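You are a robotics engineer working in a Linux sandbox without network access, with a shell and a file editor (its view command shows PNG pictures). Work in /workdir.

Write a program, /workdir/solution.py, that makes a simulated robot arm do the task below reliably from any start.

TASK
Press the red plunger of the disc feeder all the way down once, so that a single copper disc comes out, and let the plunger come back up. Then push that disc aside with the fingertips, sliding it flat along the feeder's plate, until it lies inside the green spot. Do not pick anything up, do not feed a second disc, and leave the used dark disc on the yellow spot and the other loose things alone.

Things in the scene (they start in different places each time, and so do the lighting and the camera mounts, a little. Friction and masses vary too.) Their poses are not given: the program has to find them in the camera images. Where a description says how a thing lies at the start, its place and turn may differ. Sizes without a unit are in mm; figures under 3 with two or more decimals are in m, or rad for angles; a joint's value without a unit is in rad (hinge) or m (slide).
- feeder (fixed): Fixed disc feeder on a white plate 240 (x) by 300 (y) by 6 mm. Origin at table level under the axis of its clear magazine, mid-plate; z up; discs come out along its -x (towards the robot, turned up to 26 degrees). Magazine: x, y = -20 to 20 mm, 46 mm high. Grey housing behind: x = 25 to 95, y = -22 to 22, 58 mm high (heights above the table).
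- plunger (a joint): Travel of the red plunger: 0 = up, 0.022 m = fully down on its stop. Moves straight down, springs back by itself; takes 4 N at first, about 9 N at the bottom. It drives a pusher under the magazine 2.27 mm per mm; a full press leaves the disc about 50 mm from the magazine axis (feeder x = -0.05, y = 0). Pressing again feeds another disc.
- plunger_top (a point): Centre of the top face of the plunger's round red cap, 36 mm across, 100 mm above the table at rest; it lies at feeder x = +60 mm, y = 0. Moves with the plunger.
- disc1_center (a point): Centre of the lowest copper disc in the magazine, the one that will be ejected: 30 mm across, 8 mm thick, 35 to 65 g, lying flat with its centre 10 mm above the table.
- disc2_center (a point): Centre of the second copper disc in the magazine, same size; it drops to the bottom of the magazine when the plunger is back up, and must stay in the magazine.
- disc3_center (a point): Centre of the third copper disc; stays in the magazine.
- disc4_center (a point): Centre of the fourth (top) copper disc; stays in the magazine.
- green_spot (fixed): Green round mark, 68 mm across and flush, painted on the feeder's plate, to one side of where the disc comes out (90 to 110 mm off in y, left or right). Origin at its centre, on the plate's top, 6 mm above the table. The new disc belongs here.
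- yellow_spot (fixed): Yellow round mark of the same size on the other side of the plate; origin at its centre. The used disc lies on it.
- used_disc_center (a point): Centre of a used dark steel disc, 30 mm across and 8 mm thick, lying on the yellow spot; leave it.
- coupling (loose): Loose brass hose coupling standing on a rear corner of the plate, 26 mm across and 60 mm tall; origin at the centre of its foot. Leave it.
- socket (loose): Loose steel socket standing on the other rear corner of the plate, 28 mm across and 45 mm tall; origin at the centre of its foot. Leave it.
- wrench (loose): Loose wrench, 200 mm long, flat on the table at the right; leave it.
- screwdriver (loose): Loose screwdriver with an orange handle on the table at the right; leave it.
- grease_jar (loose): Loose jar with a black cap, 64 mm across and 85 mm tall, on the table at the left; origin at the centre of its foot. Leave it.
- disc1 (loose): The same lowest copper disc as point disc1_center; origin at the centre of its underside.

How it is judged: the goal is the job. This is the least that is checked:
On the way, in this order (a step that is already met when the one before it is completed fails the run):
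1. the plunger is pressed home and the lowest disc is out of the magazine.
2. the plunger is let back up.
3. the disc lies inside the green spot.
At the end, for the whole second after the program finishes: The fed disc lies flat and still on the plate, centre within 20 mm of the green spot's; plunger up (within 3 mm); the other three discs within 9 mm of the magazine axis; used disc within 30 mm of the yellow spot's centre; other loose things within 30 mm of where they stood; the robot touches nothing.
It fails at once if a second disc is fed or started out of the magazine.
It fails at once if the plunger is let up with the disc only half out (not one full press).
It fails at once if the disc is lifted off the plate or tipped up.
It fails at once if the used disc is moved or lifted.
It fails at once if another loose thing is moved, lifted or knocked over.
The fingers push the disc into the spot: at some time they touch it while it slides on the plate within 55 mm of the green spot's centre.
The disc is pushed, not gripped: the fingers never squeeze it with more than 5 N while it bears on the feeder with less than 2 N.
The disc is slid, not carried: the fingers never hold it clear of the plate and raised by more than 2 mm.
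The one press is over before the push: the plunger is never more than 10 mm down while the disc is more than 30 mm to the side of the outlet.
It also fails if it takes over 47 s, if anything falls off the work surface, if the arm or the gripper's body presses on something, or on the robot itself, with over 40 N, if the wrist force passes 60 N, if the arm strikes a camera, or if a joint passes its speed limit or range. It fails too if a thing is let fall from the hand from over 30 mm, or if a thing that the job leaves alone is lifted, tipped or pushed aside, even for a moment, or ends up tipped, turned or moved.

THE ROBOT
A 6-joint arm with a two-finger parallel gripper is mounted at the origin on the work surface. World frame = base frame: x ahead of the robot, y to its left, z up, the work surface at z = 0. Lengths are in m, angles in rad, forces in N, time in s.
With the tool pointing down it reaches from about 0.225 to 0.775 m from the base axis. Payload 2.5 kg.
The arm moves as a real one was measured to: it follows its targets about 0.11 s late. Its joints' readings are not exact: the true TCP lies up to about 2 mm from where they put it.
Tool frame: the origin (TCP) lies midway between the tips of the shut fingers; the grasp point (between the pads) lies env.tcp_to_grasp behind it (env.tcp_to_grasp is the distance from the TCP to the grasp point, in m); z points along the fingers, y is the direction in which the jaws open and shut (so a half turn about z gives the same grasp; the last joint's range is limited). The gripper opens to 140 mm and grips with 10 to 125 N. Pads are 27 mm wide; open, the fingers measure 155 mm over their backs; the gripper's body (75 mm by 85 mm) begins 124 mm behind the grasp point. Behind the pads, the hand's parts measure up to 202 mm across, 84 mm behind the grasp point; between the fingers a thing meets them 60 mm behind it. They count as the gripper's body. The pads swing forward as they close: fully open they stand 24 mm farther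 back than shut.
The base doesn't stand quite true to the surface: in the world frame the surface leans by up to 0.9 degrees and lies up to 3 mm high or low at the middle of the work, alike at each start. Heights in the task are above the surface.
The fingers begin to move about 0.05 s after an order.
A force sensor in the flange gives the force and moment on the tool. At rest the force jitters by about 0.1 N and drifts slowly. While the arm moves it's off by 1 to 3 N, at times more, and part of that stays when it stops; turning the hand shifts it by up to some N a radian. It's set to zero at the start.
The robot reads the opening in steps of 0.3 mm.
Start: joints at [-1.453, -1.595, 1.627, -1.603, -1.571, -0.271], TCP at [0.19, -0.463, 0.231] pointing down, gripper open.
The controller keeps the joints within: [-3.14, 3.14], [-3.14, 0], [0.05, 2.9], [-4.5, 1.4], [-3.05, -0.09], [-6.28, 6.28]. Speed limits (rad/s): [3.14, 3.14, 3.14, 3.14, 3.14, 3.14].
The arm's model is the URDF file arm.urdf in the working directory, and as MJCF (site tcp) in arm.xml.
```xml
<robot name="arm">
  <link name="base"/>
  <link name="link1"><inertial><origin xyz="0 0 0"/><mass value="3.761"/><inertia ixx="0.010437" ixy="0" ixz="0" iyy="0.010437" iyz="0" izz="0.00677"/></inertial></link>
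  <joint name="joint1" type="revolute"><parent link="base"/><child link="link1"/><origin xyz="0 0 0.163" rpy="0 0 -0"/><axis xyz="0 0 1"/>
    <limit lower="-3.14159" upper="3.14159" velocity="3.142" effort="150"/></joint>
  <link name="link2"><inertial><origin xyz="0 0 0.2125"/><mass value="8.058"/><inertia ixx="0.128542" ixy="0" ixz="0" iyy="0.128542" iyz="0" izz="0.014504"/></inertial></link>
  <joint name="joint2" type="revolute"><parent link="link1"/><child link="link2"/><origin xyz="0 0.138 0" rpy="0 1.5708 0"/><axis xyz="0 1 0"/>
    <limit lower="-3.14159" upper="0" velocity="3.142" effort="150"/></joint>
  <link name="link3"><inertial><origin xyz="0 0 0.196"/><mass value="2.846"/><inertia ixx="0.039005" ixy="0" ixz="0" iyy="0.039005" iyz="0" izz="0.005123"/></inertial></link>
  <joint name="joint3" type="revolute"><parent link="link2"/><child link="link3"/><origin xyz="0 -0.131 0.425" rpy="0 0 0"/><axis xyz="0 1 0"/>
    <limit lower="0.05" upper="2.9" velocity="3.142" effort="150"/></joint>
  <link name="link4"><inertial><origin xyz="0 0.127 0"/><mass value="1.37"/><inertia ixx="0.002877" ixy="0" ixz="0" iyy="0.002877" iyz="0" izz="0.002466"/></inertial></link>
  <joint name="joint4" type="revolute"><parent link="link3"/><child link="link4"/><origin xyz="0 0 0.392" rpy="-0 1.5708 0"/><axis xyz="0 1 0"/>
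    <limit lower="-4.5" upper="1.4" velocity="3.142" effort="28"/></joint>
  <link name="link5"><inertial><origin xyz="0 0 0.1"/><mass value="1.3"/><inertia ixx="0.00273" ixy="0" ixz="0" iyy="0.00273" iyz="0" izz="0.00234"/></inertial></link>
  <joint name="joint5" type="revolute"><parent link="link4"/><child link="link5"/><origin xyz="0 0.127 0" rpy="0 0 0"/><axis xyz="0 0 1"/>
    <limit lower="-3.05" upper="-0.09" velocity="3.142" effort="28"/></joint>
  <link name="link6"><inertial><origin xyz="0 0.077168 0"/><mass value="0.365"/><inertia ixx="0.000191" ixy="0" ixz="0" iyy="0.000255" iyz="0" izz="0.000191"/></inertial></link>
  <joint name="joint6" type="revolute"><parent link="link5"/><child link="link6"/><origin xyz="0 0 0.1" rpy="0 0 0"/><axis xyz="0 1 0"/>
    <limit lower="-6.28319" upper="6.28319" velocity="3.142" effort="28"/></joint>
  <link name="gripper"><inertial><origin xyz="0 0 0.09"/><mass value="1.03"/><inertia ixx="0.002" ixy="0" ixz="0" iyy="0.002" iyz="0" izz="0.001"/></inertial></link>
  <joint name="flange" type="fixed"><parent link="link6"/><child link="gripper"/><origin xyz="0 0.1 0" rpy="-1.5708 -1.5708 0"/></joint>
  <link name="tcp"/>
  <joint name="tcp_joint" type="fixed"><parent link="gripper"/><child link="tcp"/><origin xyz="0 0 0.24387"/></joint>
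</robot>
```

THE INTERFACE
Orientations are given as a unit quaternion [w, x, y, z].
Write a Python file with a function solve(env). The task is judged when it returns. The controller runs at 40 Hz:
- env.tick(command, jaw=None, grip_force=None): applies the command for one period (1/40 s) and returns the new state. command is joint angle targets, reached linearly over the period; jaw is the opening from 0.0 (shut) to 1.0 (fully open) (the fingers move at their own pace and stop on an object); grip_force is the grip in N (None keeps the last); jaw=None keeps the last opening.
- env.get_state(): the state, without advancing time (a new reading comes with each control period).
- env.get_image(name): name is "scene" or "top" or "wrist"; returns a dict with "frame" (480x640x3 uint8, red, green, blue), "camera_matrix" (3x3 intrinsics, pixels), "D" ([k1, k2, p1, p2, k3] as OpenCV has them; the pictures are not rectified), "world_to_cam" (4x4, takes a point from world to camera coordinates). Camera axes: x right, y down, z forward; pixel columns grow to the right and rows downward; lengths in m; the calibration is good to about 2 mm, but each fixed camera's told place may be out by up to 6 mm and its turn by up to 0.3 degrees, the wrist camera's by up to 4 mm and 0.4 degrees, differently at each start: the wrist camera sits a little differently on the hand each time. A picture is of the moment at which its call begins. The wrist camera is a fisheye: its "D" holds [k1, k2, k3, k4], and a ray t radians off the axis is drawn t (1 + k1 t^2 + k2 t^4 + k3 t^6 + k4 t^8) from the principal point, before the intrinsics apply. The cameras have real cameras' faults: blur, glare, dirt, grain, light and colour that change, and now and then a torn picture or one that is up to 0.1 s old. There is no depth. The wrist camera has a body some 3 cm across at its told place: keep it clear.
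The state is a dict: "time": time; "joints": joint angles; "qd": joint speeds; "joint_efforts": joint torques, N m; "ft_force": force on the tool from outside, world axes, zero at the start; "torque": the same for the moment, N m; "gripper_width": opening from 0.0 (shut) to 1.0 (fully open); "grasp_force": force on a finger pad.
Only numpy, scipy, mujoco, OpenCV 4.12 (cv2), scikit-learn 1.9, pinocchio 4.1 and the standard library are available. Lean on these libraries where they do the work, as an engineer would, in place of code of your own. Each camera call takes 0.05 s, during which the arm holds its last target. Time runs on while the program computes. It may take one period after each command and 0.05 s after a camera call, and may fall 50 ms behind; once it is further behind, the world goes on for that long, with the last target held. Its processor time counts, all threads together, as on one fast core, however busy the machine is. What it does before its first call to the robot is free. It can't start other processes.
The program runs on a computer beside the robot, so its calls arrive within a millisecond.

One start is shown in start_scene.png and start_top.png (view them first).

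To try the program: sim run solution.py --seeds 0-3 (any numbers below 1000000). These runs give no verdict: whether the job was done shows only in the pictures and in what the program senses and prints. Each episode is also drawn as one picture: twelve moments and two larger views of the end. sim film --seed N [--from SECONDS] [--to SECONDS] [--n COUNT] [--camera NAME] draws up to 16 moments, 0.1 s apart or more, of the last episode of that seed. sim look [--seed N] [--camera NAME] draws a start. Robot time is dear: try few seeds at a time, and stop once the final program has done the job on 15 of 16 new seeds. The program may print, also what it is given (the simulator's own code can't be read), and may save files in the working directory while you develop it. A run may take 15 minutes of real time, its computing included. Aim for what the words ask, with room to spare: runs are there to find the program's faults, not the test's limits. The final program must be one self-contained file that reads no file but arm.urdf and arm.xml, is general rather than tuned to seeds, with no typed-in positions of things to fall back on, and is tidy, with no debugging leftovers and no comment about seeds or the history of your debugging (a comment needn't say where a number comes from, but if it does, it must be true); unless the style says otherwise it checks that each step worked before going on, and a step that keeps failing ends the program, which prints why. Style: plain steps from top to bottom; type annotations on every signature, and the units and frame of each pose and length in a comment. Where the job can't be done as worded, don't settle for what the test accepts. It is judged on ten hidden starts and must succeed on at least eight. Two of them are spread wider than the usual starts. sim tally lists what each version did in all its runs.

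```bash
cd /workdir; ls -la; cat arm.xml; sim --help; nproc
```

View /workdir/start_scene.png

View /workdir/start_top.png

```text
total 832
drwxr-xr-x  3 agent agent   4096 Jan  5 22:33 .
drwxr-xr-x 23 root  root    4096 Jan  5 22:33 ..
-rw-r--r--  1 agent agent   2854 Jan  1  1970 arm.urdf
-rw-r--r--  1 agent agent   1910 Jan  1  1970 arm.xml
drwxr-xr-x  2 agent agent   4096 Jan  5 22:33 pics
-rw-r--r--  1 agent agent 431787 Jan  1  1970 start_scene.png
-rw-r--r--  1 agent agent 397061 Jan  1  1970 start_top.png
<mujoco model="arm">
  <compiler angle="radian" eulerseq="XYZ"/>
  <worldbody>
    <body name="link1" pos="0 0 0.163" euler="0 0 -0">
      <joint name="joint1" axis="0 0 1" range="-3.14159 3.14159" armature="2.92"/>
      <inertial pos="0 0 0" mass="3.761" fullinertia="0.010437 0.010437 0.00677 0 0 0"/>
      <body name="link2" pos="0 0.138 0" euler="0 1.5708 0">
        <joint name="joint2" axis="0 1 0" range="-3.14159 0" armature="2.93"/>
        <inertial pos="0 0 0.2125" mass="8.058" fullinertia="0.128542 0.128542 0.014504 0 0 0"/>
        <body name="link3" pos="0 -0.131 0.425" euler="0 0 0">
          <joint name="joint3" axis="0 1 0" range="0.05 2.9" armature="2.59"/>
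          <inertial pos="0 0 0.196" mass="2.846" fullinertia="0.039005 0.039005 0.005123 0 0 0"/>
          <body name="link4" pos="0 0 0.392" euler="-0 1.5708 0">
            <joint name="joint4" axis="0 1 0" range="-4.5 1.4" armature="0.304"/>
            <inertial pos="0 0.127 0" mass="1.37" fullinertia="0.002877 0.002877 0.002466 0 0 0"/>
            <body name="link5" pos="0 0.127 0" euler="0 0 0">
              <joint name="joint5" axis="0 0 1" range="-3.05 -0.09" armature="0.299"/>
              <inertial pos="0 0 0.1" mass="1.3" fullinertia="0.00273 0.00273 0.00234 0 0 0"/>
              <body name="link6" pos="0 0 0.1" euler="0 0 0">
                <joint name="joint6" axis="0 1 0" range="-6.28319 6.28319" armature="0.292"/>
                <inertial pos="0 0.077168 0" mass="0.365" fullinertia="0.000191 0.000255 0.000191 0 0 0"/>
                <body name="gripper" pos="0 0.1 0" euler="-1.5708 -1.5708 0">
                  <inertial pos="0 0 0.090" mass="1.03" diaginertia="0.002 0.002 0.001"/>
                  <site name="tcp" pos="0 0 0.24387"/>
                </body>
              </body>
            </body>
          </body>
        </body>
      </body>
    </body>
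  </worldbody>
</mujoco>usage: sim [-h] {run,look,film,tally} ...

positional arguments:
  {run,look,film,tally}

options:
  -h, --help            show this help message and exit
4
```

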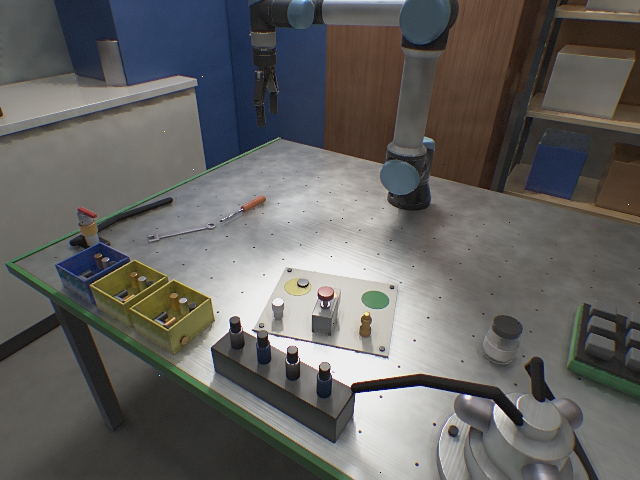

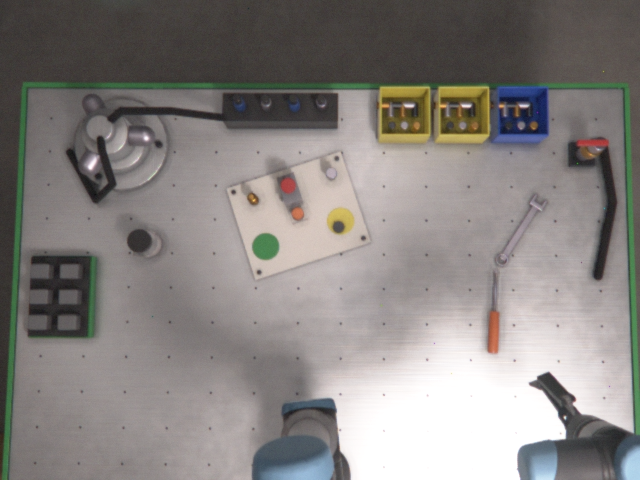

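```bash
cd /workdir; ls -la . pics; for c in run look film tally; do sim $c --help; done; sim tally
```

```text
.:
total 832
drwxr-xr-x  3 agent agent   4096 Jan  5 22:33 .
drwxr-xr-x 23 root  root    4096 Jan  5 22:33 ..
-rw-r--r--  1 agent agent   2854 Jan  1  1970 arm.urdf
-rw-r--r--  1 agent agent   1910 Jan  1  1970 arm.xml
drwxr-xr-x  2 agent agent   4096 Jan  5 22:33 pics
-rw-r--r--  1 agent agent 431787 Jan  1  1970 start_scene.png
-rw-r--r--  1 agent agent 397061 Jan  1  1970 start_top.png

pics:
total 8
drwxr-xr-x 2 agent agent 4096 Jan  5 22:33 .
drwxr-xr-x 3 agent agent 4096 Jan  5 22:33 ..
usage: sim run [-h] [--seeds SEEDS] [--film] program

positional arguments:
  program

options:
  -h, --help     show this help message and exit
  --seeds SEEDS
  --film
usage: sim look [-h] [--seed SEED] [--camera CAMERA]

options:
  -h, --help       show this help message and exit
  --seed SEED
  --camera CAMERA
usage: sim film [-h] [--seed SEED] [--from START] [--to STOP] [--n N]
                [--camera CAMERA]

options:
  -h, --help       show this help message and exit
  --seed SEED
  --from START
  --to STOP
  --n N
  --camera CAMERA
usage: sim tally [-h] [program]

positional arguments:
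  program

options:
  -h, --help  show this help message and exit
no runs yet
```

```bash
cd /workdir; for s in 1 2 3 4 5 6; do sim look --seed $s --camera top; done; sim look --seed 1 --camera wrist; ls pics
```

```text
picture: /workdir/pics/look_1.png
picture: /workdir/pics/look_2.png
picture: /workdir/pics/look_3.png
picture: /workdir/pics/look_4.png
picture: /workdir/pics/look_5.png
picture: /workdir/pics/look_6.png
picture: /workdir/pics/look_7.png
look_1.png
look_2.png
look_3.png
look_4.png
look_5.png
look_6.png
look_7.png
```

```bash
cd /workdir; python3 -c "
import cv2,numpy as np
I=[cv2.imread(f'pics/look_{i}.png') for i in range(1,7)]
print(I[0].shape)
cv2.imwrite('m.png',np.vstack([np.hstack(I[:3]),np.hstack(I[3:])]))"
```

View /workdir/m.png

View /workdir/pics/look_7.png

```text
(480, 640, 3)
```

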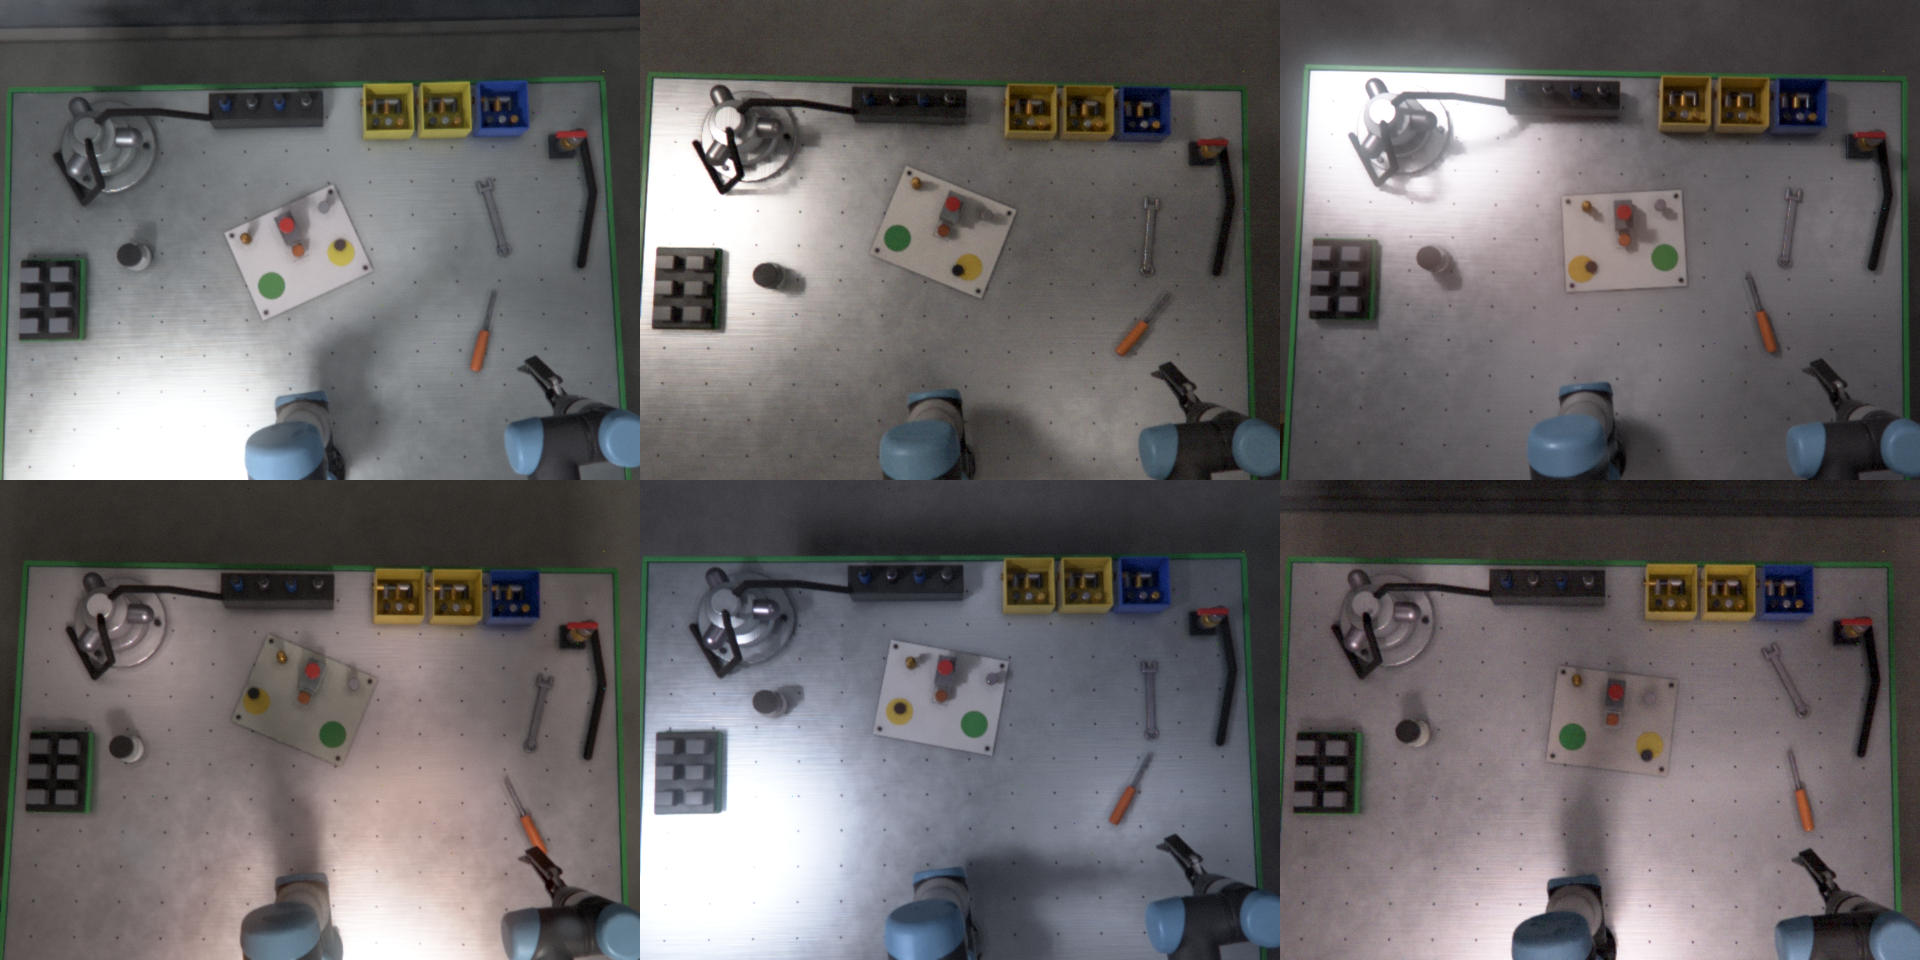

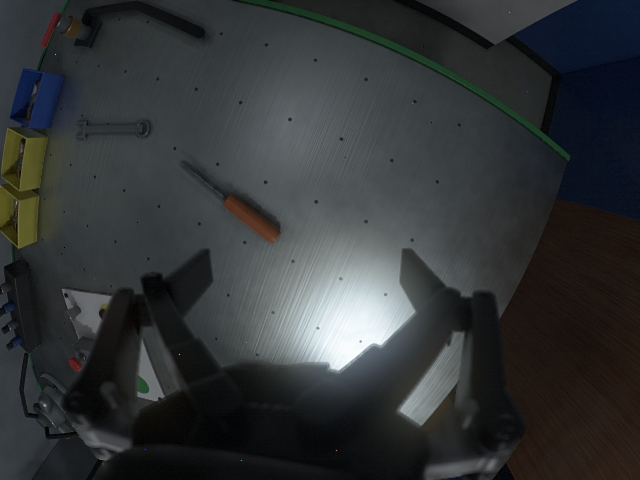

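```bash
cd /workdir; mkdir -p dev; cat > dev/probe.py <<'E'
import numpy as np, cv2, mujoco, pickle, time
from scipy.spatial.transform import Rotation as Rot
M=mujoco.MjModel.from_xml_path('arm.xml'); D=mujoco.MjData(M)
def fk(q):
    D.qpos[:]=q; mujoco.mj_kinematics(M,D); mujoco.mj_comPos(M,D)
    return D.site_xpos[0].copy(), D.site_xmat[0].reshape(3,3).copy()
def down(y): return Rot.from_euler('xz',[np.pi,y]).as_matrix()
def ik(p,y,q):
    q=q.copy(); J=np.zeros((6,6))
    for i in range(20):
        a,R=fk(q); e=np.r_[p-a,Rot.from_matrix(down(y)@R.T).as_rotvec()]
        if np.linalg.norm(e)<1e-6: break
        mujoco.mj_jacSite(M,D,J[:3],J[3:],0); q+=np.linalg.solve(J,e)
    return q
def solve(env):
    np.set_printoptions(precision=4,suppress=True)
    s=env.get_state(); q=np.array(s['joints']); p,R=fk(q); y=np.arctan2(R[1,0],R[0,0]); print(s,p,R,y,env.tcp_to_grasp)
    rec=[]
    def snap(n):
        im=env.get_image(n); rec.append((n,im,env.get_state())); return im
    for n in ['top','scene','wrist']:
        im=snap(n); T=np.linalg.inv(im['world_to_cam']); print(n,im['camera_matrix'],im['D'],T)
    print('cam in tool',R.T@(T[:3,3]-p),R.T@T[:3,:3])
    cur=np.r_[p,y]
    def move(t,T,jaw):
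        nonlocal q,cur
        n=int(T*40); t=np.array(t)
        for i in range(1,n+1):
            u=i/n; u=u**3*(10-15*u+6*u*u); c=cur+(t-cur)*u; q=ik(c[:3],c[3],q); env.tick(q,jaw)
        cur=t
        for i in range(16): s=env.tick(q)
        print(t,q,fk(s['joints'])[0],s['ft_force'],s['gripper_width'])
    move([.45,0,.18,y],2.5,0); snap('wrist'); snap('top');snap('scene')
    for yy,j in [(np.pi/2,0),(0,0.11),(-np.pi/2,0.11),(-np.pi,0)]:
        move([.47,0,.15,yy],1.8,j); snap('wrist'); snap('scene')
    pickle.dump(rec,open(f'dev/probe_{time.time():.0f}.pkl','wb'))
E
sim run dev/probe.py --seeds 1; ls dev pics
```

```text
seed 1: ran (13.7 s)
  peaks (forces smoothed over 0.04 s; joint_speed as a share of its limit): {'wrist_N': 0.69, 'joint_speed': 0.89}
  printed:
    {'time': 0.0, 'joints': array([-1.4533, -1.5945,  1.6272, -1.6035, -1.5708, -0.2713]), 'qd': array([-0.0001,  0.0002, -0.0004,  0.0004,  0.0009,  0.0001]), 'joint_efforts': array([ -0.1819, -22.1209, -23.6905,  -2.702 ,   0.0378,   0.0498]), 'ft_force': array([0., 0., 0.]), 'torque': array([0.0063, 0.0042, 0.0024]), 'grasp_force': 0.0, 'gripper_width': 1.0000571428571428} [ 0.1895 -0.4627  0.2312] [[ 0.3791 -0.9254 -0.    ]
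     [-0.9254 -0.3791  0.    ]
     [-0.      0.     -1.    ]] -1.1819963267939277 0.0188
    top [[610.    0.  319.6]
     [  0.  610.  251.1]
     [  0.    0.    1. ]] [0.0198 0.     0.     0.     0.    ] [[-0.0201 -0.9955  0.0921  0.3815]
     [-0.9997  0.0211  0.0097 -0.0288]
     [-0.0116 -0.0919 -0.9957  1.5159]
     [ 0.      0.      0.      1.    ]]
    scene [[414.6067   0.     319.5   ]
     [  0.     414.6067 239.5   ]
     [  0.       0.       1.    ]] [-0.  0.  0.  0.  0.] [[-0.4721  0.4872 -0.7347  1.2741]
     [ 0.8815  0.273  -0.3853  0.3963]
     [ 0.0128 -0.8295 -0.5584  0.6522]
     [ 0.      0.      0.      1.    ]]
    wrist [[299.452   0.    323.8  ]
     [  0.    299.64  224.608]
     [  0.      0.      1.   ]] [-0.0207 -0.0039  0.0027 -0.0013] [[-0.9253 -0.3696 -0.0846  0.2083]
     [-0.3791  0.9015  0.2088 -0.5369]
     [-0.0009  0.2253 -0.9743  0.4548]
     [ 0.      0.      0.      1.    ]]
    cam in tool [ 0.0758  0.0108 -0.2236] [[ 0.0001 -0.9743 -0.2253]
     [ 1.      0.0003 -0.0008]
     [ 0.0009 -0.2253  0.9743]]
    [ 0.45   0.     0.18  -1.182] [-0.3024 -1.7071  1.8613 -1.7249 -1.5708  0.8796] [ 0.45 -0.    0.18] [-0.3795  0.3538 -0.2974] 0.0
    [0.47   0.     0.15   1.5708] [-0.2891 -1.6422  1.8818 -1.8105 -1.5708 -1.8599] [ 0.47 -0.    0.15] [-6.3863 13.9515  0.9841] 0.0
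    [0.47 0.   0.15 0.  ] [-0.2891 -1.6422  1.8818 -1.8105 -1.5708 -0.2891] [ 0.47 -0.    0.15] [2.4185 7.9985 0.6139] 0.11057142857142857
    [ 0.47    0.      0.15   -1.5708] [-0.2891 -1.6422  1.8818 -1.8105 -1.5708  1.2817] [ 0.47 -0.    0.15] [-2.7842 -0.5941  0.7227] 0.11057142857142857
    [ 0.47    0.      0.15   -3.1416] [-0.2891 -1.6422  1.8818 -1.8105 -1.5708  2.8525] [0.47 0.   0.15] [-11.6147   4.3228   0.535 ] 0.0
seed 1 drawn, picture: /workdir/pics/film_1_1.png
1 run
dev:
probe.py
probe_1799188601.pkl

pics:
film_1_1.png
look_1.png
look_2.png
look_3.png
look_4.png
look_5.png
look_6.png
look_7.png
```

```bash
cd /workdir; python3 -c "
import cv2,numpy as np,pickle,glob
r=pickle.load(open(glob.glob('dev/probe_*.pkl')[0],'rb'))
I=[x[1]['frame'][...,::-1] for x in r[3:] if x[0]=='wrist']+[r[9][1]['frame'][...,::-1]]
cv2.imwrite('m.png',np.vstack([np.hstack(I[:3]),np.hstack(I[3:])]))"
```

View /workdir/m.png

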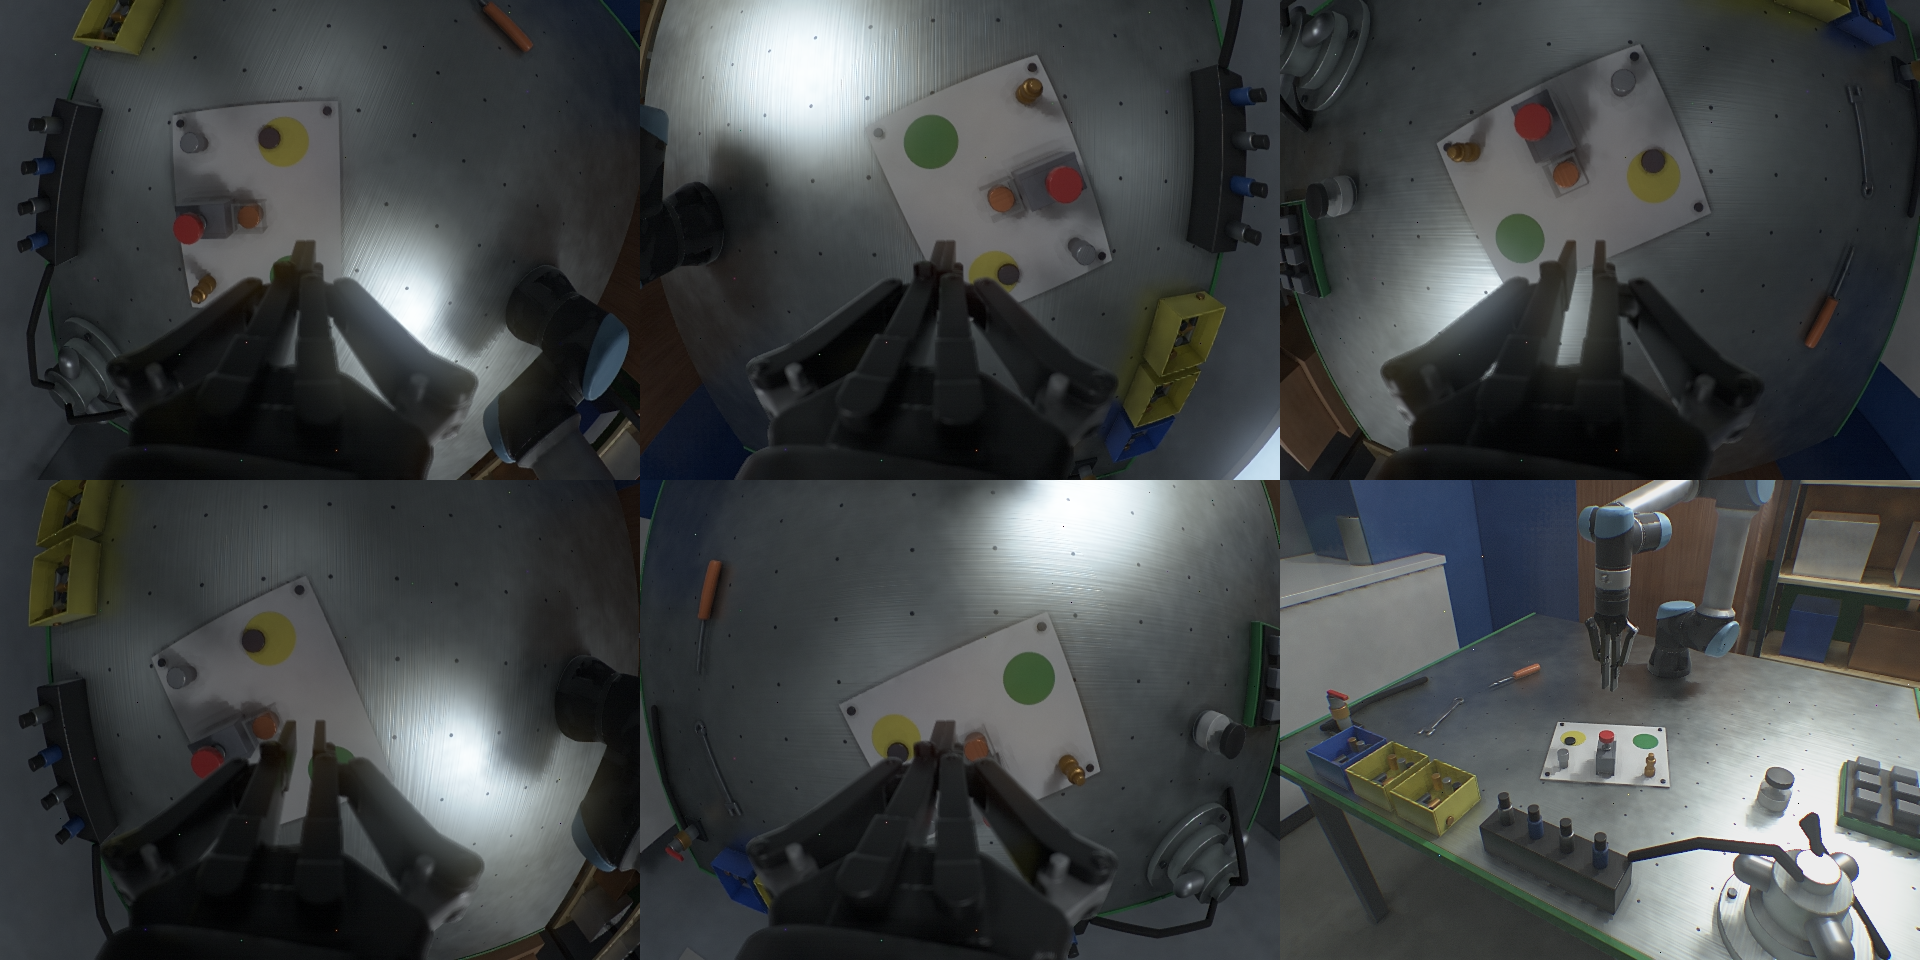

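```bash
cd /workdir; cat > solution.py <<'E'
"""Feed one copper disc with the plunger, then slide it into the green spot.

Units are m, rad, s and N. Positions are in the world (robot base) frame unless
a comment names another. The tool always points down, so a tool pose is a TCP
position and a yaw: the heading of the tool's x axis about the world's z axis.
The fingers stay shut: their tips press, and the flat back of one pushes.
"""

from dataclasses import dataclass
from itertools import product
from typing import Any

import cv2
import mujoco
import numpy as np
from scipy.spatial.transform import Rotation

PERIOD = 1 / 40  # s, one control tick
UP = np.array([0.0, 0.0, 1.0])  # unit vector, world frame

# The feeder.
PLATE_HEIGHT = 0.006  # m above the table
PLUNGER_X = 0.060  # m, feeder frame
PLUNGER_TRAVEL = 0.022  # m, downwards
OUTLET = np.array([-0.050, 0.0])  # m, feeder xy of a freshly fed disc
SPOT_SIDE = 0.100  # m, typical |y| of the green spot, feeder frame
BODY_FRONT = -0.020  # m, feeder x of the magazine's front
BODY_SIDE = 0.022  # m, feeder |y| of the housing's sides

# The hand and its motions.
TIP_HALF_THICKNESS = 0.0075  # m, tool y from the TCP to a shut finger's back
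TIP_RADIUS = 0.018  # m, horizontal room about the TCP for the shut fingertips
TRAVEL_HEIGHT = 0.140  # m, world z of the TCP, clear of all that is on the plate
APPROACH = 0.012  # m, height over a surface from which the TCP feels for it
PUSH_GAP = 0.007  # m, horizontal gap between finger and disc on the way down
PUSH_HEIGHT = 0.003  # m, fingertips above the plate
SPOT_TOLERANCE = 0.010  # m, horizontal, disc centre from green spot centre
TRAVEL_SPEED = 0.22  # m/s, mean
PUSH_SPEED = 0.030  # m/s, mean
TURN_SPEED = 1.15  # rad/s, mean
TOUCH_FORCE = 2.5  # N, counts as contact
HOME_FORCE = 16.0  # N, well over the plunger's spring at the bottom
JAM_FORCE = 12.0  # N, far more than a sliding disc takes
LAST_PUSH_TIME = 35.0  # s, a push begun later would overrun the time limit


class StepFailed(Exception):
    """A step did not work; the message says why."""


@dataclass(frozen=True)
class Mark:
    """A round, coloured, level thing to find in the pictures."""

    name: str
    hue: float  # degrees
    hue_tolerance: float  # degrees
    radius: float  # m
    height: float  # m above the table


CAP = Mark("red plunger cap", 355, 15, 0.018, 0.100)
STACK = Mark("disc stack", 22, 14, 0.015, 0.034)
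DISC = Mark("fed disc", 22, 18, 0.015, 0.012)
SPOT = Mark("green spot", 130, 45, 0.034, PLATE_HEIGHT)


def turn(yaw: float) -> np.ndarray:
    """The 2x2 rotation by yaw (rad) about z."""
    return Rotation.from_euler("z", yaw).as_matrix()[:2, :2]


def heading(vector: np.ndarray) -> float:
    """The angle (rad) of an xy vector from its frame's x axis."""
    return float(np.arctan2(vector[1], vector[0]))


@dataclass(frozen=True)
class Feeder:
    """The feeder's pose on the table."""

    origin: np.ndarray  # m, world xy of the magazine axis
    yaw: float  # rad, world heading of the feeder's x axis

    def to_world(self, point: np.ndarray) -> np.ndarray:
        """Feeder xy (m) to world xy (m)."""
        return self.origin + turn(self.yaw) @ point

    def to_local(self, point: np.ndarray) -> np.ndarray:
        """World xy (m) to feeder xy (m)."""
        return turn(-self.yaw) @ (point - self.origin)


class Robot:
    """Straight-line motion and force sensing, with the tool pointing down."""

    def __init__(self, env: Any) -> None:
        self.env = env
        self.model = mujoco.MjModel.from_xml_path("arm.xml")
        self.data = mujoco.MjData(self.model)
        self.state = env.get_state()
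        self.joints = np.array(self.state["joints"])  # rad, last commanded
        self.target, axes = self.forward(self.joints)  # m, commanded TCP, world
        self.yaw = heading(axes[:, 0])  # rad, commanded, world
        self.table_z = 0.0  # m, world z of the table at the feeder; set by touch
        self.camera_error = np.zeros(2)  # m, wrist sightings' xy error at yaw 0

    def forward(self, joints: np.ndarray) -> tuple[np.ndarray, np.ndarray]:
        """TCP position (m) and tool axes, world frame, for joint angles (rad)."""
        self.data.qpos[:] = joints
        mujoco.mj_kinematics(self.model, self.data)
        mujoco.mj_comPos(self.model, self.data)
        site = self.data.site("tcp")
        return site.xpos.copy(), site.xmat.reshape(3, 3).copy()

    def height(self) -> float:
        """World z (m) of the TCP by the joints' readings."""
        return float(self.forward(self.state["joints"])[0][2])

    def step(self, target: np.ndarray, yaw: float) -> None:
        """Command a tool pose (m, rad, world frame) for one tick."""
        wanted = Rotation.from_euler("xz", [np.pi, yaw]).as_matrix()
        joints = self.joints.copy()
        jacobian = np.zeros((6, 6))
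        for _ in range(10):
            position, axes = self.forward(joints)
            twist = Rotation.from_matrix(wanted @ axes.T).as_rotvec()
            error = np.r_[target - position, twist]  # m and rad, world
            if np.linalg.norm(error) < 1e-6:
                break
            mujoco.mj_jacSite(self.model, self.data, jacobian[:3], jacobian[3:],
                              self.model.site("tcp").id)
            joints += np.linalg.solve(jacobian, error)
        else:
            raise StepFailed(f"the arm cannot reach {target.round(3)}")
        self.joints, self.target, self.yaw = joints, target, yaw
        self.state = self.env.tick(joints, jaw=0.0)

    def rest(self, seconds: float) -> np.ndarray:
        """Hold still; return the mean force reading (N, world axes)."""
        forces = []
        for _ in range(round(seconds / PERIOD)):
            self.step(self.target, self.yaw)
            forces.append(self.state["ft_force"])
        return np.mean(forces, axis=0)

    def move(self, target: np.ndarray, yaw: float, speed: float = TRAVEL_SPEED,
             force_limit: float = np.inf) -> None:
        """Go smoothly to a tool pose (m, rad, world frame) at a mean speed (m/s).

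        The step fails if the force changes by more than force_limit (N).
        """
        start, start_yaw = self.target, self.yaw  # m, rad, world
        zero = np.array(self.state["ft_force"])  # N, world axes
        distance = np.linalg.norm(target - start)  # m
        seconds = max(distance / speed, abs(yaw - start_yaw) / TURN_SPEED,
                      0.3 + 1.8 * np.sqrt(distance))
        for phase in np.linspace(0, 1, round(seconds / PERIOD) + 1)[1:]:
            share = phase**3 * (10 - 15 * phase + 6 * phase**2)  # minimum jerk
            self.step(start + share * (target - start), start_yaw + share * (yaw - start_yaw))
            if np.linalg.norm(self.state["ft_force"] - zero) > force_limit:
                raise StepFailed("the fingers ran into something")
        self.rest(0.2)

    def move_to_height(self, z: float, speed: float = TRAVEL_SPEED,
                       force_limit: float = np.inf) -> None:
        """Move straight up or down to world z (m); otherwise as move()."""
        self.move(np.r_[self.target[:2], z], self.yaw, speed, force_limit)

    def lower_until(self, reading: float, lowest: float, speed: float) -> bool:
        """Lower at speed (m/s) until the force along world z reads over reading (N).

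        Return False if the commanded TCP gets to world z = lowest (m) first.
        """
        while self.state["ft_force"][2] < reading:
            if self.target[2] <= lowest:
                return False
            self.step(self.target - speed * PERIOD * UP, self.yaw)
        return True


class Picture:
    """One camera picture, in which marks can be found and placed."""

    def __init__(self, env: Any, camera: str) -> None:
        self.camera = camera
        self.shot = env.get_image(camera)
        self.pose = np.linalg.inv(self.shot["world_to_cam"])  # m, camera to world
        colour = cv2.GaussianBlur(self.shot["frame"], (3, 3), 0).astype(np.float32)
        # Most of the view is grey, which gives the white balance.
        samples = colour[::8, ::8].reshape(-1, 3) + 1
        tint = np.median(samples / samples.mean(axis=1, keepdims=True), axis=0)
        balanced = cv2.transform(colour, np.diag(1 / tint))
        self.hue, self.saturation, value = cv2.split(cv2.cvtColor(balanced, cv2.COLOR_RGB2HSV))
        self.coloured = self.saturation * value > 10  # grey levels, rejects dark grain

    def to_plane(self, pixels: np.ndarray, z: float) -> np.ndarray:
        """World xy (m) at which the pixels' rays meet the level plane at world z (m)."""
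        lens = cv2.fisheye if self.camera == "wrist" else cv2
        points = lens.undistortPoints(pixels.astype(float), np.array(self.shot["camera_matrix"]),
                                      np.array(self.shot["D"])).reshape(-1, 2)
        rays = np.c_[points, np.ones(len(points))] @ self.pose[:3, :3].T
        return self.pose[:2, 3] + rays[:, :2] * (z - self.pose[2, 3]) / rays[:, 2:]

    def find(self, mark: Mark, table_z: float) -> list[np.ndarray]:
        """World xy (m) of the blobs like the mark, best first; table_z is world z (m)."""
        off_hue = np.abs(self.hue - mark.hue)
        matches = self.coloured & (np.minimum(off_hue, 360 - off_hue) < mark.hue_tolerance)
        found = []
        for least_saturation in (0.12, 0.22, 0.35):  # glare washes the colours out
            mask = (matches & (self.saturation > least_saturation)).astype(np.uint8)
            mask = cv2.morphologyEx(mask, cv2.MORPH_OPEN, np.ones((3, 3), np.uint8))
            for contour in cv2.findContours(mask, cv2.RETR_EXTERNAL, cv2.CHAIN_APPROX_NONE)[0]:
                if len(contour) < 20:
                    continue
                outline = self.to_plane(contour, table_z + mark.height)  # m, world xy
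                outline_mm = (1000 * outline).astype(np.float32)
                moments = cv2.moments(cv2.convexHull(outline_mm))
                radius_mm = np.sqrt(moments["m00"] / np.pi)
                wrong_size = abs(radius_mm / (1000 * mark.radius) - 1)
                unround = 1 - radius_mm / cv2.minEnclosingCircle(outline_mm)[1]
                if wrong_size < 0.3 and unround < 0.3:
                    centre_mm = np.array([moments["m10"], moments["m01"]]) / moments["m00"]
                    found.append((wrong_size + 2 * unround, centre_mm / 1000))
        return [centre for _, centre in sorted(found, key=itemgetter(0))]


def look_from(robot: Robot, point: np.ndarray, yaw: float) -> None:
    """Put the wrist camera over a world xy (m), with the tool at a world yaw (rad)."""
    camera = np.linalg.inv(robot.env.get_image("wrist")["world_to_cam"])[:2, 3]  # m, world xy
    mount = turn(yaw - robot.yaw) @ (camera - robot.target[:2])  # m, world xy, TCP to camera
    robot.move(np.r_[point - mount, TRAVEL_HEIGHT], yaw)
    robot.rest(0.15)


def locate(robot: Robot, mark: Mark, near: np.ndarray, within: float) -> np.ndarray:
    """World xy (m) of a mark within a distance (m) of near (m, world xy).

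    Two wrist pictures must agree, so that a faulty one cannot mislead.
    """
    error = turn(robot.yaw) @ robot.camera_error  # m, world xy
    earlier = []  # m, world xy
    for _ in range(6):
        sightings = [xy - error for xy in Picture(robot.env, "wrist").find(mark, robot.table_z)
                     if np.linalg.norm(xy - error - near) < within][:1]  # m, world xy
        for new, old in product(sightings, earlier):
            if np.linalg.norm(new - old) < 0.002:
                return (new + old) / 2
        earlier += sightings
    raise StepFailed(f"the wrist camera does not see the {mark.name} where it should be")


def find_feeder(robot: Robot) -> tuple[Feeder, np.ndarray]:
    """The rough feeder pose and the green spot's world xy (m), by a fixed camera."""
    for camera in ("top", "top", "top", "scene") * 2:
        picture = Picture(robot.env, camera)
        candidates = [picture.find(mark, robot.table_z) for mark in (CAP, STACK, SPOT)]
        for cap, stack, spot in product(*candidates):  # m, world xy
            feeder = Feeder(stack, heading(cap - stack))
            spot_x, spot_y = feeder.to_local(spot)  # m, feeder frame
            if (abs(np.linalg.norm(cap - stack) - PLUNGER_X) < 0.02
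                    and abs(abs(spot_y) - SPOT_SIDE) < 0.04 and abs(spot_x - OUTLET[0]) < 0.06):
                return feeder, spot
    raise StepFailed("the fixed cameras do not see the feeder")


def survey_feeder(robot: Robot, rough: Feeder) -> Feeder:
    """Measure the feeder's pose, and the wrist camera's error, from two opposed views.

    The mounting error turns with the hand: it drops out of the views' mean and
    is half their difference.
    """
    views = []  # m, world xy of the stack and the cap
    for side in (-1, 1):
        look_from(robot, rough.origin, rough.yaw + side * np.pi / 2)
        views.append([locate(robot, STACK, rough.origin, 0.04),
                      locate(robot, CAP, rough.to_world(np.array([PLUNGER_X, 0.0])), 0.04)])
    first, second = np.array(views)
    robot.camera_error = turn(-robot.yaw) @ np.mean(second - first, axis=0) / 2
    stack, cap = (first + second) / 2  # m, world xy
    if (abs(np.linalg.norm(cap - stack) - PLUNGER_X) > 0.008
            or np.linalg.norm(robot.camera_error) > 0.015):
        raise StepFailed("the wrist camera's views do not fit the feeder's shape")
    return Feeder(stack, heading(cap - stack))


def touch_plunger(robot: Robot, feeder: Feeder) -> float:
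    """Feel for the cap, which gives the table's height; return the unloaded z force (N)."""
    cap = feeder.to_world(np.array([PLUNGER_X, 0.0]))  # m, world xy
    robot.move(np.r_[cap, TRAVEL_HEIGHT], robot.yaw)
    robot.move_to_height(CAP.height + APPROACH)
    zero = float(robot.rest(0.2)[2])
    if not robot.lower_until(zero + TOUCH_FORCE, CAP.height - APPROACH, 0.012):
        raise StepFailed("the fingers did not meet the plunger")
    robot.table_z = robot.height() - CAP.height
    return zero


def press_plunger(robot: Robot, feeder: Feeder, zero: float) -> np.ndarray:
    """Press the plunger onto its stop; return the fed disc's world xy (m).

    zero is the unloaded force reading along world z (N).
    """
    stop_z = robot.table_z + CAP.height - PLUNGER_TRAVEL  # m, world
    robot.lower_until(zero + HOME_FORCE, stop_z + 0.002, 0.015)
    stopped = robot.lower_until(zero + HOME_FORCE, stop_z - 0.008, 0.003)
    if not stopped or robot.height() > stop_z + 0.002:
        raise StepFailed("the plunger did not come to its stop")
    robot.rest(0.15)
    return locate(robot, DISC, feeder.to_world(OUTLET), 0.02)


def release_plunger(robot: Robot, zero: float) -> None:
    """Let the plunger up gently; zero is the unloaded force reading along world z (N)."""
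    robot.move_to_height(robot.table_z + CAP.height - 0.0025, 0.018)
    # Just short of the top, a plunger that has followed still presses on the fingers.
    if not any(robot.rest(0.1)[2] > zero + TOUCH_FORCE / 2 for _ in range(10)):
        raise StepFailed("the plunger did not come back up")
    robot.move_to_height(robot.table_z + CAP.height + 0.003)
    robot.move_to_height(TRAVEL_HEIGHT)


def push_disc(robot: Robot, feeder: Feeder, disc: np.ndarray, spot: np.ndarray) -> None:
    """Slide the disc straight to the spot (both m, world xy) and lift the hand away."""
    direction = (spot - disc) / np.linalg.norm(spot - disc)  # unit vector, world xy
    reach = DISC.radius + TIP_HALF_THICKNESS  # m, TCP to disc centre when they touch
    start = disc - (reach + PUSH_GAP) * direction  # m, world xy
    end = spot - reach * direction  # m, world xy
    start_x, start_y = feeder.to_local(start)  # m, feeder frame
    if start_x > BODY_FRONT - TIP_RADIUS and abs(start_y) < BODY_SIDE + TIP_RADIUS:
        raise StepFailed("there is no room for the fingers behind the disc")
    # Tool y lies along the push; of the two such yaws, this is nearer the feeder's.
    yaw = feeder.yaw + (heading(direction) - feeder.yaw) % np.pi - np.pi / 2  # rad, world

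    plate_z = robot.table_z + PLATE_HEIGHT  # m, world
    robot.move(np.r_[start, TRAVEL_HEIGHT], yaw)
    robot.move_to_height(plate_z + APPROACH, force_limit=JAM_FORCE)
    zero = robot.rest(0.2)[2]  # N, world z
    touched = robot.lower_until(zero + TOUCH_FORCE, plate_z - 0.006, 0.007)
    if not touched or robot.height() > plate_z + 0.005:
        raise StepFailed("the fingers did not meet the plate behind the disc")

    push_z = robot.height() + PUSH_HEIGHT  # m, world
    robot.move_to_height(push_z)
    robot.move(np.r_[end, push_z], yaw, PUSH_SPEED, JAM_FORCE)
    robot.move(np.r_[end - PUSH_GAP * direction, push_z], yaw)
    robot.move_to_height(TRAVEL_HEIGHT)


def place_disc(robot: Robot, feeder: Feeder, disc: np.ndarray, spot: np.ndarray) -> float:
    """Push until the disc is seen in the spot; return the distance (m) between centres.

    disc and spot are their rough world xy (m).
    """
    look_from(robot, disc, feeder.yaw)
    disc = locate(robot, DISC, disc, 0.02)
    spot = locate(robot, SPOT, spot, 0.04)
    while robot.state["time"] < LAST_PUSH_TIME:
        push_disc(robot, feeder, disc, spot)
        look_from(robot, spot, feeder.yaw)
        # The search stops short of the other copper discs, in the magazine.
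        disc = locate(robot, DISC, spot, np.linalg.norm(spot - feeder.origin) - DISC.radius)
        miss = float(np.linalg.norm(disc - spot))  # m
        if miss < SPOT_TOLERANCE:
            return miss
    raise StepFailed("no time is left to push the disc to the middle of the green spot")


def solve(env: Any) -> None:
    """Do the job step by step; if a step fails, print why and lift the hand clear."""
    robot = Robot(env)
    try:
        rough_feeder, spot = find_feeder(robot)  # spot: m, world xy
        feeder = survey_feeder(robot, rough_feeder)
        zero = touch_plunger(robot, feeder)  # N, world z
        disc = press_plunger(robot, feeder, zero)  # m, world xy
        release_plunger(robot, zero)
        miss = place_disc(robot, feeder, disc, spot)  # m
        print(f"Done: the disc lies {1000 * miss:.1f} mm from the green spot's centre.")
    except StepFailed as failure:
        print(f"Stopped: {failure}.")
        robot.move_to_height(max(robot.target[2], TRAVEL_HEIGHT))
E
sed -i 's/^from typing import Any/from operator import itemgetter\nfrom typing import Any/' solution.py
for s in $(seq 10 33); do sim look --seed $s --camera top >/dev/null; done
cat > dev/off.py <<'E'
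import sys; sys.path.insert(0,'.')
from solution import *
import pickle,glob,time,types
np.set_printoptions(precision=4,suppress=True)
r=pickle.load(open(glob.glob('dev/probe_*.pkl')[0],'rb'))
class E:
    def __init__(s,im): s.im=im
    def get_image(s,n): return s.im
for n,im,st in r:
    t=time.process_time(); p=Picture(E(im),n); o=[(len(f),f[:1]) for f in [p.find(m,0) for m in (CAP,STACK,SPOT)]]; print(n,o,round(time.process_time()-t,3))
for i in list(range(1,7))+list(range(8,32)):
    im=dict(r[0][1]); im['frame']=cv2.imread(f'pics/look_{i}.png')[...,::-1].copy()
    p=Picture(E(im),'top'); c=[len(p.find(m,0)) for m in (CAP,STACK,SPOT)]
    try:
        f,s=find_feeder(types.SimpleNamespace(env=E(im),table_z=0)); print(i,c,f.origin,round(np.degrees(f.yaw)),f.to_local(s))
    except StepFailed as e: print(i,c,e)
I=[cv2.resize(cv2.imread(f'pics/look_{i}.png')[120:340,190:430],None,fx=1.33,fy=1.33) for i in range(8,32)]
cv2.imwrite('m.png',np.vstack([np.hstack(I[k:k+6]) for k in range(0,24,6)]))
E
python3 dev/off.py
```

View /workdir/m.png

```text
top [(3, [array([0.5765, 0.0612])]), (13, [array([0.5544, 0.1655])]), (3, [array([0.4383, 0.1079])])] 0.098
scene [(3, [array([0.5994, 0.0601])]), (1, [array([ 0.8975, -0.1813])]), (3, [array([0.4531, 0.1008])])] 0.022
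wrist [(0, []), (0, []), (1, [array([0.4298, 0.1044])])] 0.017
wrist [(3, [array([0.5831, 0.0534])]), (4, [array([0.5304, 0.0311])]), (0, [])] 0.015
top [(3, [array([0.5765, 0.0613])]), (9, [array([0.5544, 0.1656])]), (2, [array([0.4406, 0.1165])])] 0.105
scene [(3, [array([0.5994, 0.0598])]), (2, [array([ 0.8969, -0.1817])]), (3, [array([0.4532, 0.1005])])] 0.018
wrist [(3, [array([0.5762, 0.052 ])]), (7, [array([0.5235, 0.0279])]), (5, [array([0.4391, 0.0953])])] 0.015
scene [(3, [array([0.5994, 0.0598])]), (2, [array([ 0.8966, -0.1817])]), (3, [array([0.4532, 0.1004])])] 0.02
wrist [(3, [array([0.5804, 0.0552])]), (4, [array([0.5262, 0.033 ])]), (2, [array([0.4417, 0.1007])])] 0.017
scene [(3, [array([0.5994, 0.0598])]), (2, [array([ 0.8974, -0.1815])]), (3, [array([0.4532, 0.1004])])] 0.018
wrist [(3, [array([0.5847, 0.0496])]), (3, [array([0.5313, 0.0292])]), (0, [])] 0.014
scene [(3, [array([0.5994, 0.0598])]), (2, [array([ 0.8975, -0.1814])]), (3, [array([0.4532, 0.1004])])] 0.017
wrist [(0, []), (3, [array([0.5266, 0.025 ])]), (5, [array([0.4446, 0.093 ])])] 0.015
scene [(3, [array([0.5994, 0.0598])]), (2, [array([ 0.8967, -0.1817])]), (3, [array([0.4533, 0.1005])])] 0.017
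1 [3, 13, 3] [0.523  0.0384] 23 [-0.0505  0.0972]
2 [3, 10, 3] [0.5708 0.025 ] -25 [-0.0612  0.1   ]
3 [3, 8, 3] [ 0.5472 -0.0755] 2 [-0.048  -0.0962]
4 [4, 3, 3] [0.6031 0.0233] -24 [-0.0549 -0.0995]
5 [3, 5, 3] [0.6075 0.0298] -13 [-0.0487 -0.0937]
6 [3, 3, 3] [ 0.5475 -0.0453] -9 [-0.0529  0.0931]
8 [3, 9, 3] [ 0.6081 -0.0046] -23 [-0.0504 -0.103 ]
9 [3, 6, 2] [ 0.5319 -0.0064] -25 [-0.0562 -0.0974]
10 [3, 17, 3] [0.6245 0.1891] -21 [-0.0596 -0.0943]
11 [3, 5, 2] [0.5872 0.1423] -16 [-0.0653  0.1018]
12 [3, 4, 3] [ 0.5646 -0.029 ] 16 [-0.0551  0.108 ]
13 [3, 5, 3] [0.6221 0.0849] -27 [-0.0607  0.1073]
14 [3, 6, 3] [ 0.5241 -0.1249] -7 [-0.0443  0.0959]
15 [3, 14, 3] [ 0.4756 -0.1613] -10 [-0.0444 -0.0928]
16 [3, 7, 3] [ 0.5677 -0.0271] -24 [-0.0456 -0.1066]
17 [3, 14, 3] [0.5863 0.0337] -25 [-0.0655  0.0914]
18 [3, 12, 3] [0.5032 0.002 ] -2 [-0.0585  0.1015]
19 [3, 6, 3] [ 0.5214 -0.0618] -23 [-0.0609  0.1038]
20 [3, 10, 3] [ 0.5373 -0.0599] 8 [-0.0538 -0.1025]
21 [1, 3, 3] [0.6373 0.0405] -25 [-0.0668  0.0982]
22 [3, 5, 3] [ 0.4782 -0.0351] -3 [-0.0625 -0.0958]
23 [3, 9, 9] [ 0.6022 -0.0822] -8 [-0.0518 -0.0993]
24 [3, 5, 3] [ 0.5623 -0.0401] 8 [-0.0605  0.1068]
25 [3, 2, 3] [0.6107 0.0598] -13 [-0.0459 -0.0985]
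26 [3, 6, 3] [0.4949 0.1851] -28 [-0.06   -0.0969]
27 [3, 5, 3] [0.6514 0.0808] -12 [-0.05   -0.0914]
28 [3, 3, 3] [ 0.607  -0.1154] 6 [-0.0562 -0.1084]
29 [3, 8, 3] [ 0.6061 -0.1135] -5 [-0.0483 -0.0898]
30 [3, 5, 1] [0.5075 0.1057] -10 [-0.0548  0.1094]
31 [3, 5, 3] [0.5723 0.0206] -16 [-0.0584  0.0935]
```

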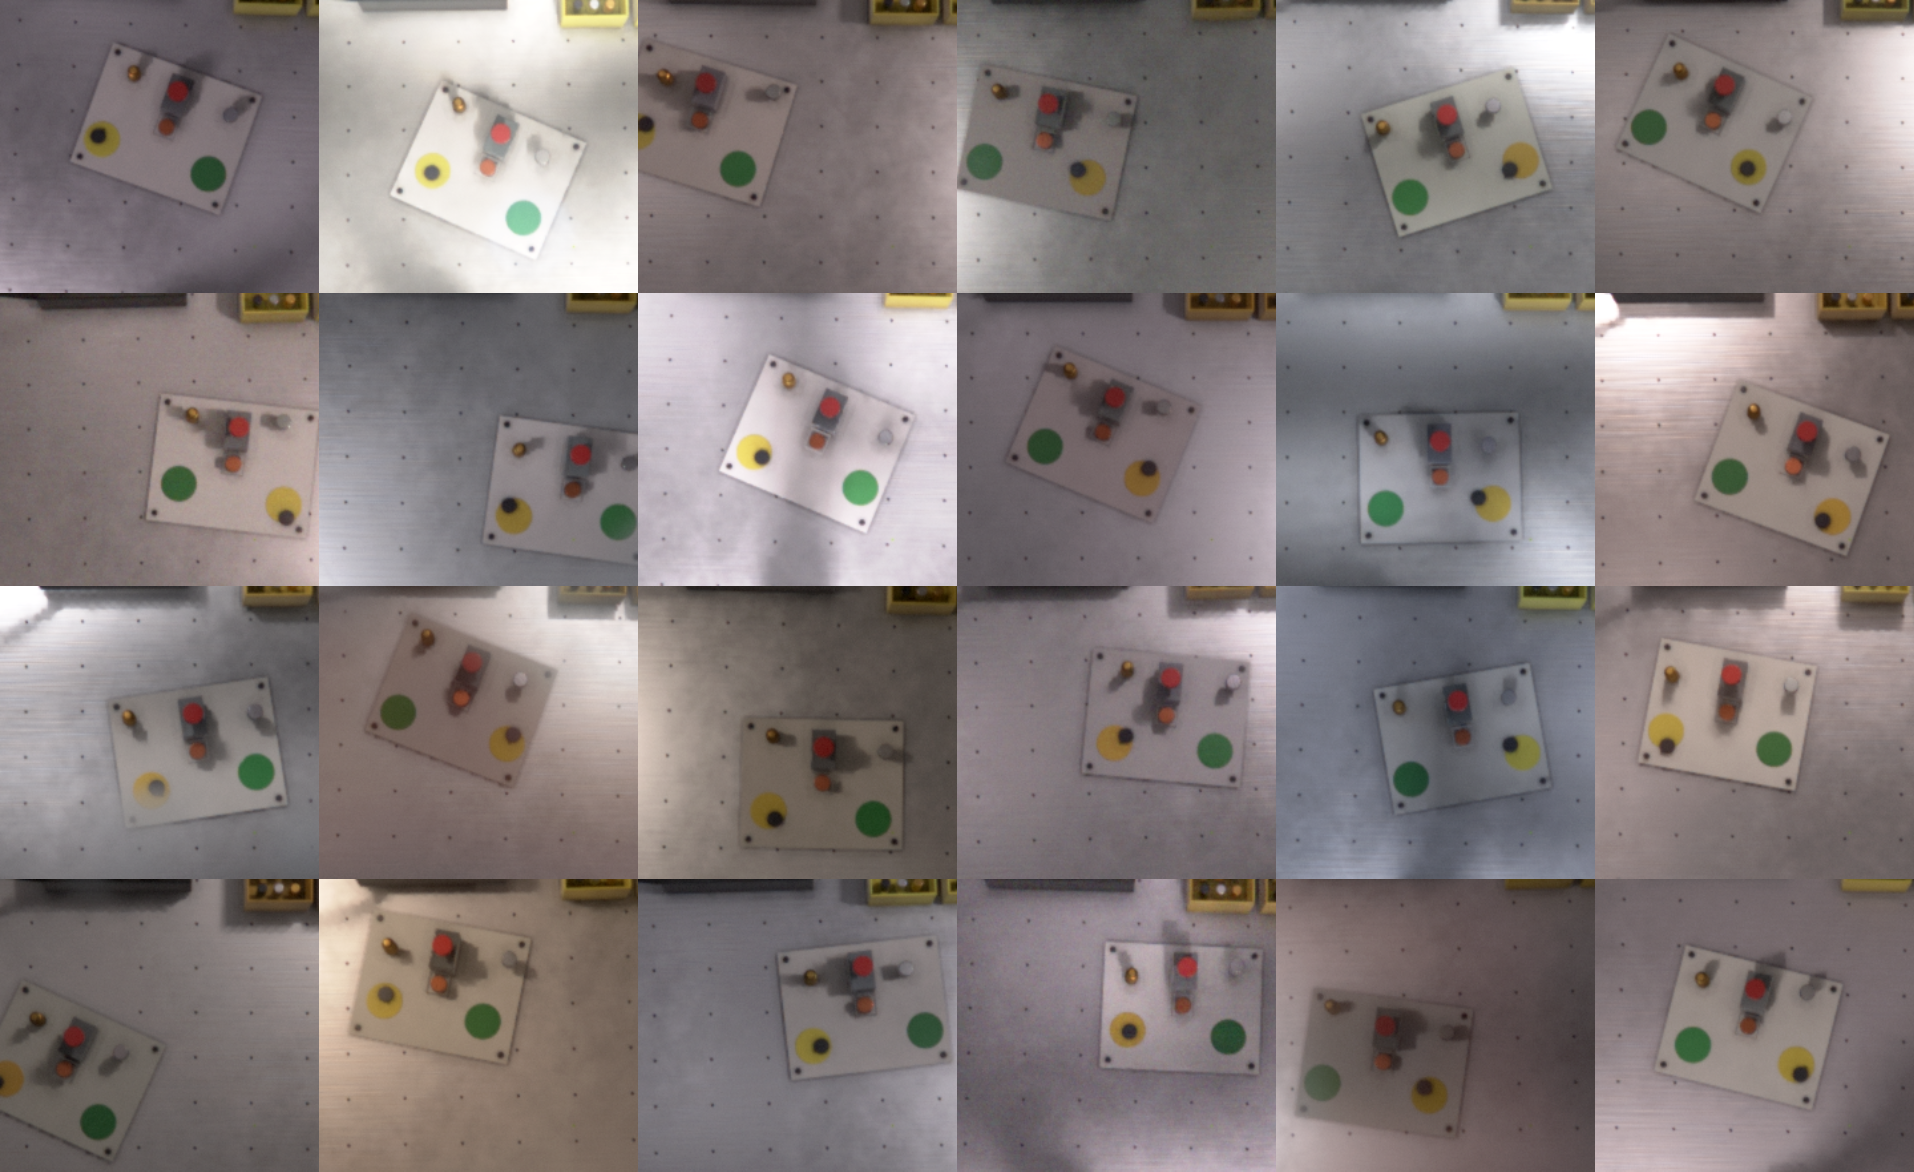

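```bash
cd /workdir; cat > dev/tail.py <<'E'


_solve = solve
def solve(env):
    import pickle, time
    class Rec:
        def __init__(s): s.log=[]; s.ims=[]
        def get_state(s): return env.get_state()
        def tick(s,q,**k):
            st=env.tick(q,**k); s.log.append((q.copy(),st)); return st
        def get_image(s,n):
            im=env.get_image(n); s.ims.append((n,im,s.log[-1][1]['time'] if s.log else 0)); return im
    global locate
    _l=locate
    def locate(robot,mark,near,within):
        n=len(r.ims); o=_l(robot,mark,near,within)
        print(f"{robot.state['time']:.1f} {mark.name} {(o*1000).round(1)} d={((o-near)*1000).round(1)} n={len(r.ims)-n} tz={robot.table_z*1000:.1f} ce={(robot.camera_error*1000).round(1)}"); return o
    r=Rec()
    try: _solve(r)
    finally:
        locate=_l
        f=f'dev/run_{time.time_ns()}.pkl'; print(f); pickle.dump((r.log,r.ims),open(f,'wb'))
E
cat solution.py dev/tail.py > dev/rec.py; sim run dev/rec.py --seeds 1
```

```text
seed 1: ran (30.78 s, 0.06 s of it while the program computed)
  peaks (forces smoothed over 0.04 s; joint_speed as a share of its limit): {'wrist_N': 19.26, 'joint_speed': 0.74}
  printed:
    3.5 disc stack [532.1  31.9] d=[ 9.1 -6.4] n=2 tz=0.0 ce=[0. 0.]
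    3.5 red plunger cap [585.   55.2] d=[ 6.8 -6.8] n=2 tz=0.0 ce=[0. 0.]
    6.8 disc stack [524.9  25.2] d=[  1.9 -13.2] n=2 tz=0.0 ce=[0. 0.]
    6.8 red plunger cap [578.2  49. ] d=[  0.  -12.9] n=2 tz=0.0 ce=[0. 0.]
    12.8 fed disc [484.5   9.7] d=[1.7 1.4] n=2 tz=-1.5 ce=[-1.6  4.5]
    17.6 fed disc [483.4   9.4] d=[-1.1 -0.3] n=2 tz=-1.5 ce=[-1.6  4.5]
    17.6 green spot [443.   97.5] d=[  4.7 -10.4] n=2 tz=-1.5 ce=[-1.6  4.5]
    29.4 fed disc [443.1  97.6] d=[0.  0.1] n=2 tz=-1.5 ce=[-1.6  4.5]
    Done: the disc lies 0.1 mm from the green spot's centre.
    dev/run_1799188779898698212.pkl
seed 1 drawn, picture: /workdir/pics/film_2_1.png
1 run
```

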